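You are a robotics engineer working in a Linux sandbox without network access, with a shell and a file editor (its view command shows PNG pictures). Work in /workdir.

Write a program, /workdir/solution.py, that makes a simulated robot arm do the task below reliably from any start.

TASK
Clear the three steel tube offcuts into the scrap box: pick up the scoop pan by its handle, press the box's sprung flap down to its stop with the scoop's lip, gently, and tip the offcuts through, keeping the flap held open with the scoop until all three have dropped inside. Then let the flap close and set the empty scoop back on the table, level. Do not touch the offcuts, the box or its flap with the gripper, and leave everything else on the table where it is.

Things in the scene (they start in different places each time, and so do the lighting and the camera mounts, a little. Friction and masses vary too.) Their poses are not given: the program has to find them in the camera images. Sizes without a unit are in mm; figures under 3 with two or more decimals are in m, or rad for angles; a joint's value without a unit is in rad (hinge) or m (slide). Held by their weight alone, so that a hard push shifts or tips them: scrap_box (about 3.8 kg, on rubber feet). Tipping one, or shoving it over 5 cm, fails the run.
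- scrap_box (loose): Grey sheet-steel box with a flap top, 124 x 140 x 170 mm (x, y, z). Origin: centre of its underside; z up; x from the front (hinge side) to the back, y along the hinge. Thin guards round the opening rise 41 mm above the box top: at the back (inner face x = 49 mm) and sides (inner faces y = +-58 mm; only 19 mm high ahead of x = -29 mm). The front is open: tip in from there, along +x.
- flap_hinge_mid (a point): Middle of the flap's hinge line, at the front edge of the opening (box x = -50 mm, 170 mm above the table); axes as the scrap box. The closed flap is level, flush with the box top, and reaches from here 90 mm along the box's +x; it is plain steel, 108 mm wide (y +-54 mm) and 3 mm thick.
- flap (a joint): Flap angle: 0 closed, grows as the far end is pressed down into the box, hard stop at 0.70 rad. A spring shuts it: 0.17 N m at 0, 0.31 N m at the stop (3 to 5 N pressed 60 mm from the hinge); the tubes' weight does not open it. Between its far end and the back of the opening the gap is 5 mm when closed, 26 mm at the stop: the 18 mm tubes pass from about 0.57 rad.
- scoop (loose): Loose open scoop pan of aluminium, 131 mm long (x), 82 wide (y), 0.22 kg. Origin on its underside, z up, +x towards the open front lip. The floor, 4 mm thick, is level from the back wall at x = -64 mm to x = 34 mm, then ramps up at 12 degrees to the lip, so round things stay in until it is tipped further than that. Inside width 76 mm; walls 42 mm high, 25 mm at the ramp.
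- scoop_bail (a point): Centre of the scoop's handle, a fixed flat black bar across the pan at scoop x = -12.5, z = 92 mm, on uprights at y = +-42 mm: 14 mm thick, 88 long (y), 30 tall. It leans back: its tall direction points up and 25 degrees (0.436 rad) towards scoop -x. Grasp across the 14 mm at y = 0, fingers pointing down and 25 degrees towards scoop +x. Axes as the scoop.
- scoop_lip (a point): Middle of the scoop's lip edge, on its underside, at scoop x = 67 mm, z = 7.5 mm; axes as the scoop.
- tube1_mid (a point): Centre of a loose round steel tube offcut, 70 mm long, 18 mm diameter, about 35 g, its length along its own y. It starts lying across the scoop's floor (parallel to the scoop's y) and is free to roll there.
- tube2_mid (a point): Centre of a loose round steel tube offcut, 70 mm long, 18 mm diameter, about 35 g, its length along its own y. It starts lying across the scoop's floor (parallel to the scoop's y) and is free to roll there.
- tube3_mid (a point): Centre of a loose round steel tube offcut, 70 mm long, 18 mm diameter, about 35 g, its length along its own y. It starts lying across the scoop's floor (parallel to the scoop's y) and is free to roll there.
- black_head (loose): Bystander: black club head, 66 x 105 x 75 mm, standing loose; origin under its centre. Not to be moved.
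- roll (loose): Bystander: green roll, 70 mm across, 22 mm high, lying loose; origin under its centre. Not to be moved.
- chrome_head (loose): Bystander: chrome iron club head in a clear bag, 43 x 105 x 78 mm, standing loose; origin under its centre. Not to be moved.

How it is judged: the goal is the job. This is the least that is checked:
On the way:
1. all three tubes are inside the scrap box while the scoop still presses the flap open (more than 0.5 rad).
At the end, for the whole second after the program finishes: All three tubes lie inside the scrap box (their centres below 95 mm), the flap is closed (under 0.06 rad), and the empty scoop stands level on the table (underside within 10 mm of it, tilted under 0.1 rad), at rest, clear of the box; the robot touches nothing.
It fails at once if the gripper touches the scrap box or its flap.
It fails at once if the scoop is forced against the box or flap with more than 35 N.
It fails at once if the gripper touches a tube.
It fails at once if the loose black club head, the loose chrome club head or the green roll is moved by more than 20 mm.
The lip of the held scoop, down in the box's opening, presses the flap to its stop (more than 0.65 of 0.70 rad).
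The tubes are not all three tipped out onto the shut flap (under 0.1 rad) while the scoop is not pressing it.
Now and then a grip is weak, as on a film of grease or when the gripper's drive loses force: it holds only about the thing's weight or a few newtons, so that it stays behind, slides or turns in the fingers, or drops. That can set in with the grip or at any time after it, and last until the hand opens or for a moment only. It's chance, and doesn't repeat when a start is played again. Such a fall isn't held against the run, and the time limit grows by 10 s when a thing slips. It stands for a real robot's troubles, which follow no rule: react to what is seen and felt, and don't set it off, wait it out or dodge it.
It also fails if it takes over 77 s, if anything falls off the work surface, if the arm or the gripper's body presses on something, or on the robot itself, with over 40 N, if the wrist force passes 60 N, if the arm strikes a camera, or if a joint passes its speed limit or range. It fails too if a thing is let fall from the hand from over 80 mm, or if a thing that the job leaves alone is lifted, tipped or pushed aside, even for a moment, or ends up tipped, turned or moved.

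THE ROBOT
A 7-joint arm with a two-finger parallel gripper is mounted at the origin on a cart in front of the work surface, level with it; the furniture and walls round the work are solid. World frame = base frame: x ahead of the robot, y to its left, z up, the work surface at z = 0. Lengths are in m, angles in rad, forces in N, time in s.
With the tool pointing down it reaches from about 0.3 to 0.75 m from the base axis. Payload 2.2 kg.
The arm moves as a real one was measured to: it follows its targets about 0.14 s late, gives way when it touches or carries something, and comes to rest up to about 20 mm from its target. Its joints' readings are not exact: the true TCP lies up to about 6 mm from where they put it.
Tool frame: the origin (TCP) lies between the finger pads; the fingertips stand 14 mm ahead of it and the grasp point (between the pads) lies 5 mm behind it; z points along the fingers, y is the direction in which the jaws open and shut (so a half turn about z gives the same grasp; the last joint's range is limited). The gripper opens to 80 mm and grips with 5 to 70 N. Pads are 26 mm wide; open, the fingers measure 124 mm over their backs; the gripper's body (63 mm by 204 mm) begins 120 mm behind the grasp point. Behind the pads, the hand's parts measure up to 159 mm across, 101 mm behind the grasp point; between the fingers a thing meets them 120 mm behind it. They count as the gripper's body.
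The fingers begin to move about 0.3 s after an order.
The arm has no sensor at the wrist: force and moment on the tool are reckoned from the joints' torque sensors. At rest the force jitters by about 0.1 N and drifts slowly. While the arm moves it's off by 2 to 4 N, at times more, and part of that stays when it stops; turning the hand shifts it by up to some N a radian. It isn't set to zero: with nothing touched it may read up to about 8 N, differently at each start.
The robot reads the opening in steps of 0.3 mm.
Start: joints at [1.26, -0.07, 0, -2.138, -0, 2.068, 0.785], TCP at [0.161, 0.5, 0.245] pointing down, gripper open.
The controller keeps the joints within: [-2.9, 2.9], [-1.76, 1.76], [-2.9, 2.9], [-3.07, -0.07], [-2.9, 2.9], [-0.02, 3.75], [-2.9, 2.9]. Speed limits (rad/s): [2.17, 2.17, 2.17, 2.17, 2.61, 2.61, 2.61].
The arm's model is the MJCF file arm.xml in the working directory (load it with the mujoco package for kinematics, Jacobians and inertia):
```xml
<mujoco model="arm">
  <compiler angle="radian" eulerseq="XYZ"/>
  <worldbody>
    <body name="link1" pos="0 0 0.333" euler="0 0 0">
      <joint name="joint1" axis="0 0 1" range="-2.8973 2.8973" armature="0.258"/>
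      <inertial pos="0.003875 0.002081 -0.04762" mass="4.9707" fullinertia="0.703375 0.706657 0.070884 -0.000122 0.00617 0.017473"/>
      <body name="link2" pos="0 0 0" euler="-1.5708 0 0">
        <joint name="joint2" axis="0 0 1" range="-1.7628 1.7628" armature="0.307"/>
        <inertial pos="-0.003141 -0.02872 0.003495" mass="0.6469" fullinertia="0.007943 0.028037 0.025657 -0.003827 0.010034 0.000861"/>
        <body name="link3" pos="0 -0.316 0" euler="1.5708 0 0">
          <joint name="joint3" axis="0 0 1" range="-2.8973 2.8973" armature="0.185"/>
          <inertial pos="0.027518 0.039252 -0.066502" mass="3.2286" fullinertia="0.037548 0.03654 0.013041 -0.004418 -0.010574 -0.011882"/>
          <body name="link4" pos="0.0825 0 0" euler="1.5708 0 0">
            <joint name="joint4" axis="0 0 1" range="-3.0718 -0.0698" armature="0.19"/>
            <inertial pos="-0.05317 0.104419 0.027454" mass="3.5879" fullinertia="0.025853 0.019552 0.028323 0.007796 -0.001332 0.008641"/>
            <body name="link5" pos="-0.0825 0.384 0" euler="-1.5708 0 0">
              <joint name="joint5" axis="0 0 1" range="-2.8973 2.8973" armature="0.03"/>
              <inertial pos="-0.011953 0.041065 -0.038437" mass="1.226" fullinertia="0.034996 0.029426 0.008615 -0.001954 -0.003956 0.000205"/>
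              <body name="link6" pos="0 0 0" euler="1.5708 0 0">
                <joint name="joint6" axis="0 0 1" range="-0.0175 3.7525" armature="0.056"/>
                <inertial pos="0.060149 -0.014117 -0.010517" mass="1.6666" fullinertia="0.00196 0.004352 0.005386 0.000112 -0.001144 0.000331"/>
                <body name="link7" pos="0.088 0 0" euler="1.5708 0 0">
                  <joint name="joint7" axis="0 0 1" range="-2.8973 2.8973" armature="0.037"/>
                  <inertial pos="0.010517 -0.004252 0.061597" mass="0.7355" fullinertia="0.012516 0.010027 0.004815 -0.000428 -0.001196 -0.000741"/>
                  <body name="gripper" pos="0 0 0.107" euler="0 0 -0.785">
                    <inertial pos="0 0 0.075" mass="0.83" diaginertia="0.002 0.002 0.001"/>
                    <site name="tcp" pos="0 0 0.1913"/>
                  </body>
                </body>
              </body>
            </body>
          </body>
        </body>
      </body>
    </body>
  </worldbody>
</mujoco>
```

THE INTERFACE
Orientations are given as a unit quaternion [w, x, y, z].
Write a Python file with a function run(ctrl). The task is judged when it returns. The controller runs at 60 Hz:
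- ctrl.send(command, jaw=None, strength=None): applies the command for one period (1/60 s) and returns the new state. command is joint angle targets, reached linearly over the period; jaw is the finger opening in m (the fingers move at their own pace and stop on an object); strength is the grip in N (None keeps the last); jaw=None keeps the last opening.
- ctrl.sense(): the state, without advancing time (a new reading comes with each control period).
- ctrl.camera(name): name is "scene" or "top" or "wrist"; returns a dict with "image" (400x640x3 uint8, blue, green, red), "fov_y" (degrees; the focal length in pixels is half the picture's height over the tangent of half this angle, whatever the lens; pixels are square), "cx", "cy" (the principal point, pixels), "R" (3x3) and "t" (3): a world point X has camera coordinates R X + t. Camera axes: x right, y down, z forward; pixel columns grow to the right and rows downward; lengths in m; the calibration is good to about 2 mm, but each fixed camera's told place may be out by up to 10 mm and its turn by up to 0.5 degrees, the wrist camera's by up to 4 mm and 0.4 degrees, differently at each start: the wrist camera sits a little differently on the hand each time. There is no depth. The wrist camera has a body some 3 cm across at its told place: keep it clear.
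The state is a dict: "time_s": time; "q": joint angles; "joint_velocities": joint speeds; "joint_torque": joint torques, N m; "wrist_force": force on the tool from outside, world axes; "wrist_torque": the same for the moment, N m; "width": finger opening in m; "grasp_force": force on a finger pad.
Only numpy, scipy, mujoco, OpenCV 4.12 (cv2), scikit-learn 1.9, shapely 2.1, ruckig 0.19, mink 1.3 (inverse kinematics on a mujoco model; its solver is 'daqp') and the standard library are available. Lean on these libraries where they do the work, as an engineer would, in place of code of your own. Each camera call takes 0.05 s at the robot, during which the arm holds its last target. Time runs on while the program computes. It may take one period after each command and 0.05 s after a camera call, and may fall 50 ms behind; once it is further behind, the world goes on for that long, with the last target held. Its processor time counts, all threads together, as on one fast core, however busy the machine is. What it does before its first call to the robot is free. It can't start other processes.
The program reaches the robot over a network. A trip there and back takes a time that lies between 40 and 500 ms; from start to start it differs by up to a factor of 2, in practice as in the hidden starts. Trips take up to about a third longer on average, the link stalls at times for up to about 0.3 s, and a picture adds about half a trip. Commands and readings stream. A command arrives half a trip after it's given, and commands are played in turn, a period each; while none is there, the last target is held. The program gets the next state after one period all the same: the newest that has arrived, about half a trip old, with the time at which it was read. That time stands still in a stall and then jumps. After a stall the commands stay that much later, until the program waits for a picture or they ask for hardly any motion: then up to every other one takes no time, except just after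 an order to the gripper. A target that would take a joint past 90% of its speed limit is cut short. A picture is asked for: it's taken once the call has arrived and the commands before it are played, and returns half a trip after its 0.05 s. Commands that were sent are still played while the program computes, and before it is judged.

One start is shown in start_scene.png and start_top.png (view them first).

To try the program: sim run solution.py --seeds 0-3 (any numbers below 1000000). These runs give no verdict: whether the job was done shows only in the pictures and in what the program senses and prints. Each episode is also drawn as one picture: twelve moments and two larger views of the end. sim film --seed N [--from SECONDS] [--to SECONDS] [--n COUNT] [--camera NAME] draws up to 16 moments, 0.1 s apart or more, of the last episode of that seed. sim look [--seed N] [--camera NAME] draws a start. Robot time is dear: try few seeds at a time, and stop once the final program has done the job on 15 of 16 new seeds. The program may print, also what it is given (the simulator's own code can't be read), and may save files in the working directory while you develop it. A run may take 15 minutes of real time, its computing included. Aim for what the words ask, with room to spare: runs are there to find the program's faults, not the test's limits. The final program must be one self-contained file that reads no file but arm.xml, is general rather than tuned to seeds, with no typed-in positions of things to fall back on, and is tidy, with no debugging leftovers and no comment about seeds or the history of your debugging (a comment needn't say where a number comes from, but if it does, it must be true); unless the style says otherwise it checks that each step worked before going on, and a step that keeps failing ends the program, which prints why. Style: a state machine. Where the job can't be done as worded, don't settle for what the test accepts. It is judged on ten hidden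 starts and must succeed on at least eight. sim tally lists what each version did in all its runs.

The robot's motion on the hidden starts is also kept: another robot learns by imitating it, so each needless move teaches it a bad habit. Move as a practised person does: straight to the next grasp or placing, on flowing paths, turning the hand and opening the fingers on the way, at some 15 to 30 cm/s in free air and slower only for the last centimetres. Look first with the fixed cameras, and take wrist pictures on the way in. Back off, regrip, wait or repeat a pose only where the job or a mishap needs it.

```bash
cd /workdir; ls -la; sim --help; nproc
```

View /workdir/start_scene.png

View /workdir/start_top.png

```text
total 644
drwxr-xr-x  3 agent agent   4096 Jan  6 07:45 .
drwxr-xr-x 23 root  root    4096 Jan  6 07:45 ..
-rw-r--r--  1 agent agent   2533 Jan  1  1970 arm.xml
drwxr-xr-x  2 agent agent   4096 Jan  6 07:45 pics
-rw-r--r--  1 agent agent 374668 Jan  1  1970 start_scene.png
-rw-r--r--  1 agent agent 264566 Jan  1  1970 start_top.png
usage: sim [-h] {run,look,film,tally} ...

positional arguments:
  {run,look,film,tally}

options:
  -h, --help            show this help message and exit
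4
```

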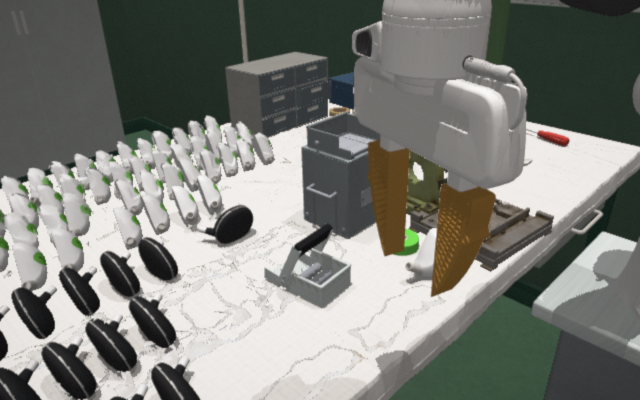

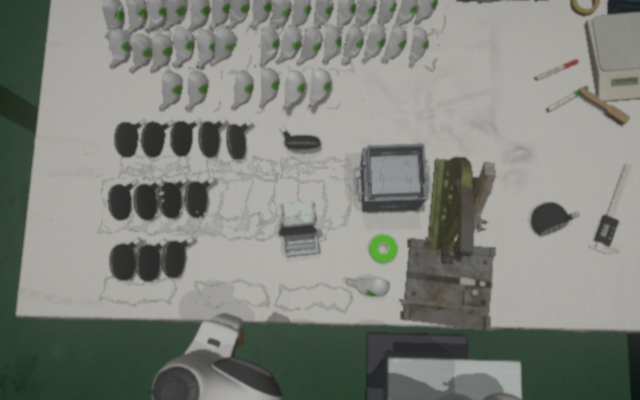

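```bash
cd /workdir; for c in run look film tally; do sim $c --help; done; ls pics; for s in 1 2 3 4 5 6; do sim look --seed $s --camera top; done; sim look --seed 1 --camera wrist; sim look --seed 1; ls pics; python -V
```

```text
usage: sim run [-h] [--seeds SEEDS] [--film] program

positional arguments:
  program

options:
  -h, --help     show this help message and exit
  --seeds SEEDS
  --film
usage: sim look [-h] [--seed SEED] [--camera CAMERA]

options:
  -h, --help       show this help message and exit
  --seed SEED
  --camera CAMERA
usage: sim film [-h] [--seed SEED] [--from START] [--to STOP] [--n N]
                [--camera CAMERA]

options:
  -h, --help       show this help message and exit
  --seed SEED
  --from START
  --to STOP
  --n N
  --camera CAMERA
usage: sim tally [-h] [program]

positional arguments:
  program

options:
  -h, --help  show this help message and exit
picture: /workdir/pics/look_1.png
picture: /workdir/pics/look_2.png
picture: /workdir/pics/look_3.png
picture: /workdir/pics/look_4.png
picture: /workdir/pics/look_5.png
picture: /workdir/pics/look_6.png
picture: /workdir/pics/look_7.png
picture: /workdir/pics/look_8.png
look_1.png
look_2.png
look_3.png
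look_4.png
look_5.png
look_6.png
look_7.png
look_8.png
Python 3.13.15
```

```bash
cd /workdir; mkdir -p dev data; cat > dev/cap.py <<'E'
import numpy as np, pickle, time, os
def run(ctrl):
    d={n:ctrl.camera(n) for n in ("scene","top","wrist")}
    s=ctrl.sense(); d['s']=s
    k=len([f for f in os.listdir('/workdir/data') if f.startswith('cap')])
    pickle.dump(d,open('/workdir/data/cap%d_%d.pkl'%(k,os.getpid()),'wb'))
    print(s)
    for n in ("scene","top","wrist"):
        c=d[n]; print(n,c['fov_y'],c['cx'],c['cy'],-c['R'].T@c['t'],np.round(c['R'],3).tolist(), c.keys())
E
sim run dev/cap.py --seeds 0-0; ls data pics
python - <<'E'
import cv2,numpy as np
ims=[cv2.imread(f'pics/look_{i}.png') for i in range(1,9)]
print([i.shape for i in ims])
cv2.imwrite('pics/m.png',np.vstack([np.hstack(ims[i:i+2]) for i in (0,2,4,6)]))
E
```

View /workdir/pics/m.png

```text
seed 0: ran (1.92 s)
  peaks (forces smoothed over 0.04 s; joint_speed as a share of its limit): {'wrist_N': 0.03, 'joint_speed': 0.0}
  printed:
    {'time_s': 0.575, 'q': array([ 1.25999922e+00, -7.03345609e-02, -2.17495337e-06, -2.13924129e+00,
           -4.49198494e-07,  2.06779660e+00,  7.84998557e-01]), 'joint_velocities': array([ 6.44982175e-04, -2.19412050e-03,  7.83979649e-05, -7.06414602e-04,
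           -2.17654482e-03, -2.30041793e-03, -1.53624195e-03]), 'joint_torque': array([  0.52863317, -28.81600763,   0.46874132,  23.12140398,
             0.76456274,   2.24180737,  -0.14603142]), 'wrist_force': array([ 1.31512762,  1.04295065, -1.891213  ]), 'wrist_torque': array([ 0.12619964, -0.28036209, -0.06693545]), 'grasp_force': 0.0, 'width': 0.08060700000000001}
    scene 42.79292882274365 326.69989307108074 197.83238380638252 [-0.09768088  0.86142968  0.52980522] [[-0.711, -0.703, -0.025], [-0.3, 0.335, -0.894], [0.637, -0.627, -0.448]] dict_keys(['image', 'fov_y', 'cx', 'cy', 'R', 't'])
    top 39.09082347229728 329.48462174013275 203.32586149180585 [0.30186039 0.32107782 1.41875348] [[-0.0, -1.0, 0.002], [-0.986, -0.0, -0.169], [0.169, -0.002, -0.986]] dict_keys(['image', 'fov_y', 'cx', 'cy', 'R', 't'])
    wrist 55.88695571702928 315.38687967381213 199.87027455477912 [0.20392268 0.56026726 0.41579138] [[0.952, -0.306, 0.001], [-0.297, -0.924, 0.242], [-0.073, -0.231, -0.97]] dict_keys(['image', 'fov_y', 'cx', 'cy', 'R', 't'])
1 run
data:
cap0_1007.pkl

pics:
look_1.png
look_2.png
look_3.png
look_4.png
look_5.png
look_6.png
look_7.png
look_8.png
[(400, 640, 3), (400, 640, 3), (400, 640, 3), (400, 640, 3), (400, 640, 3), (400, 640, 3), (400, 640, 3), (400, 640, 3)]
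```

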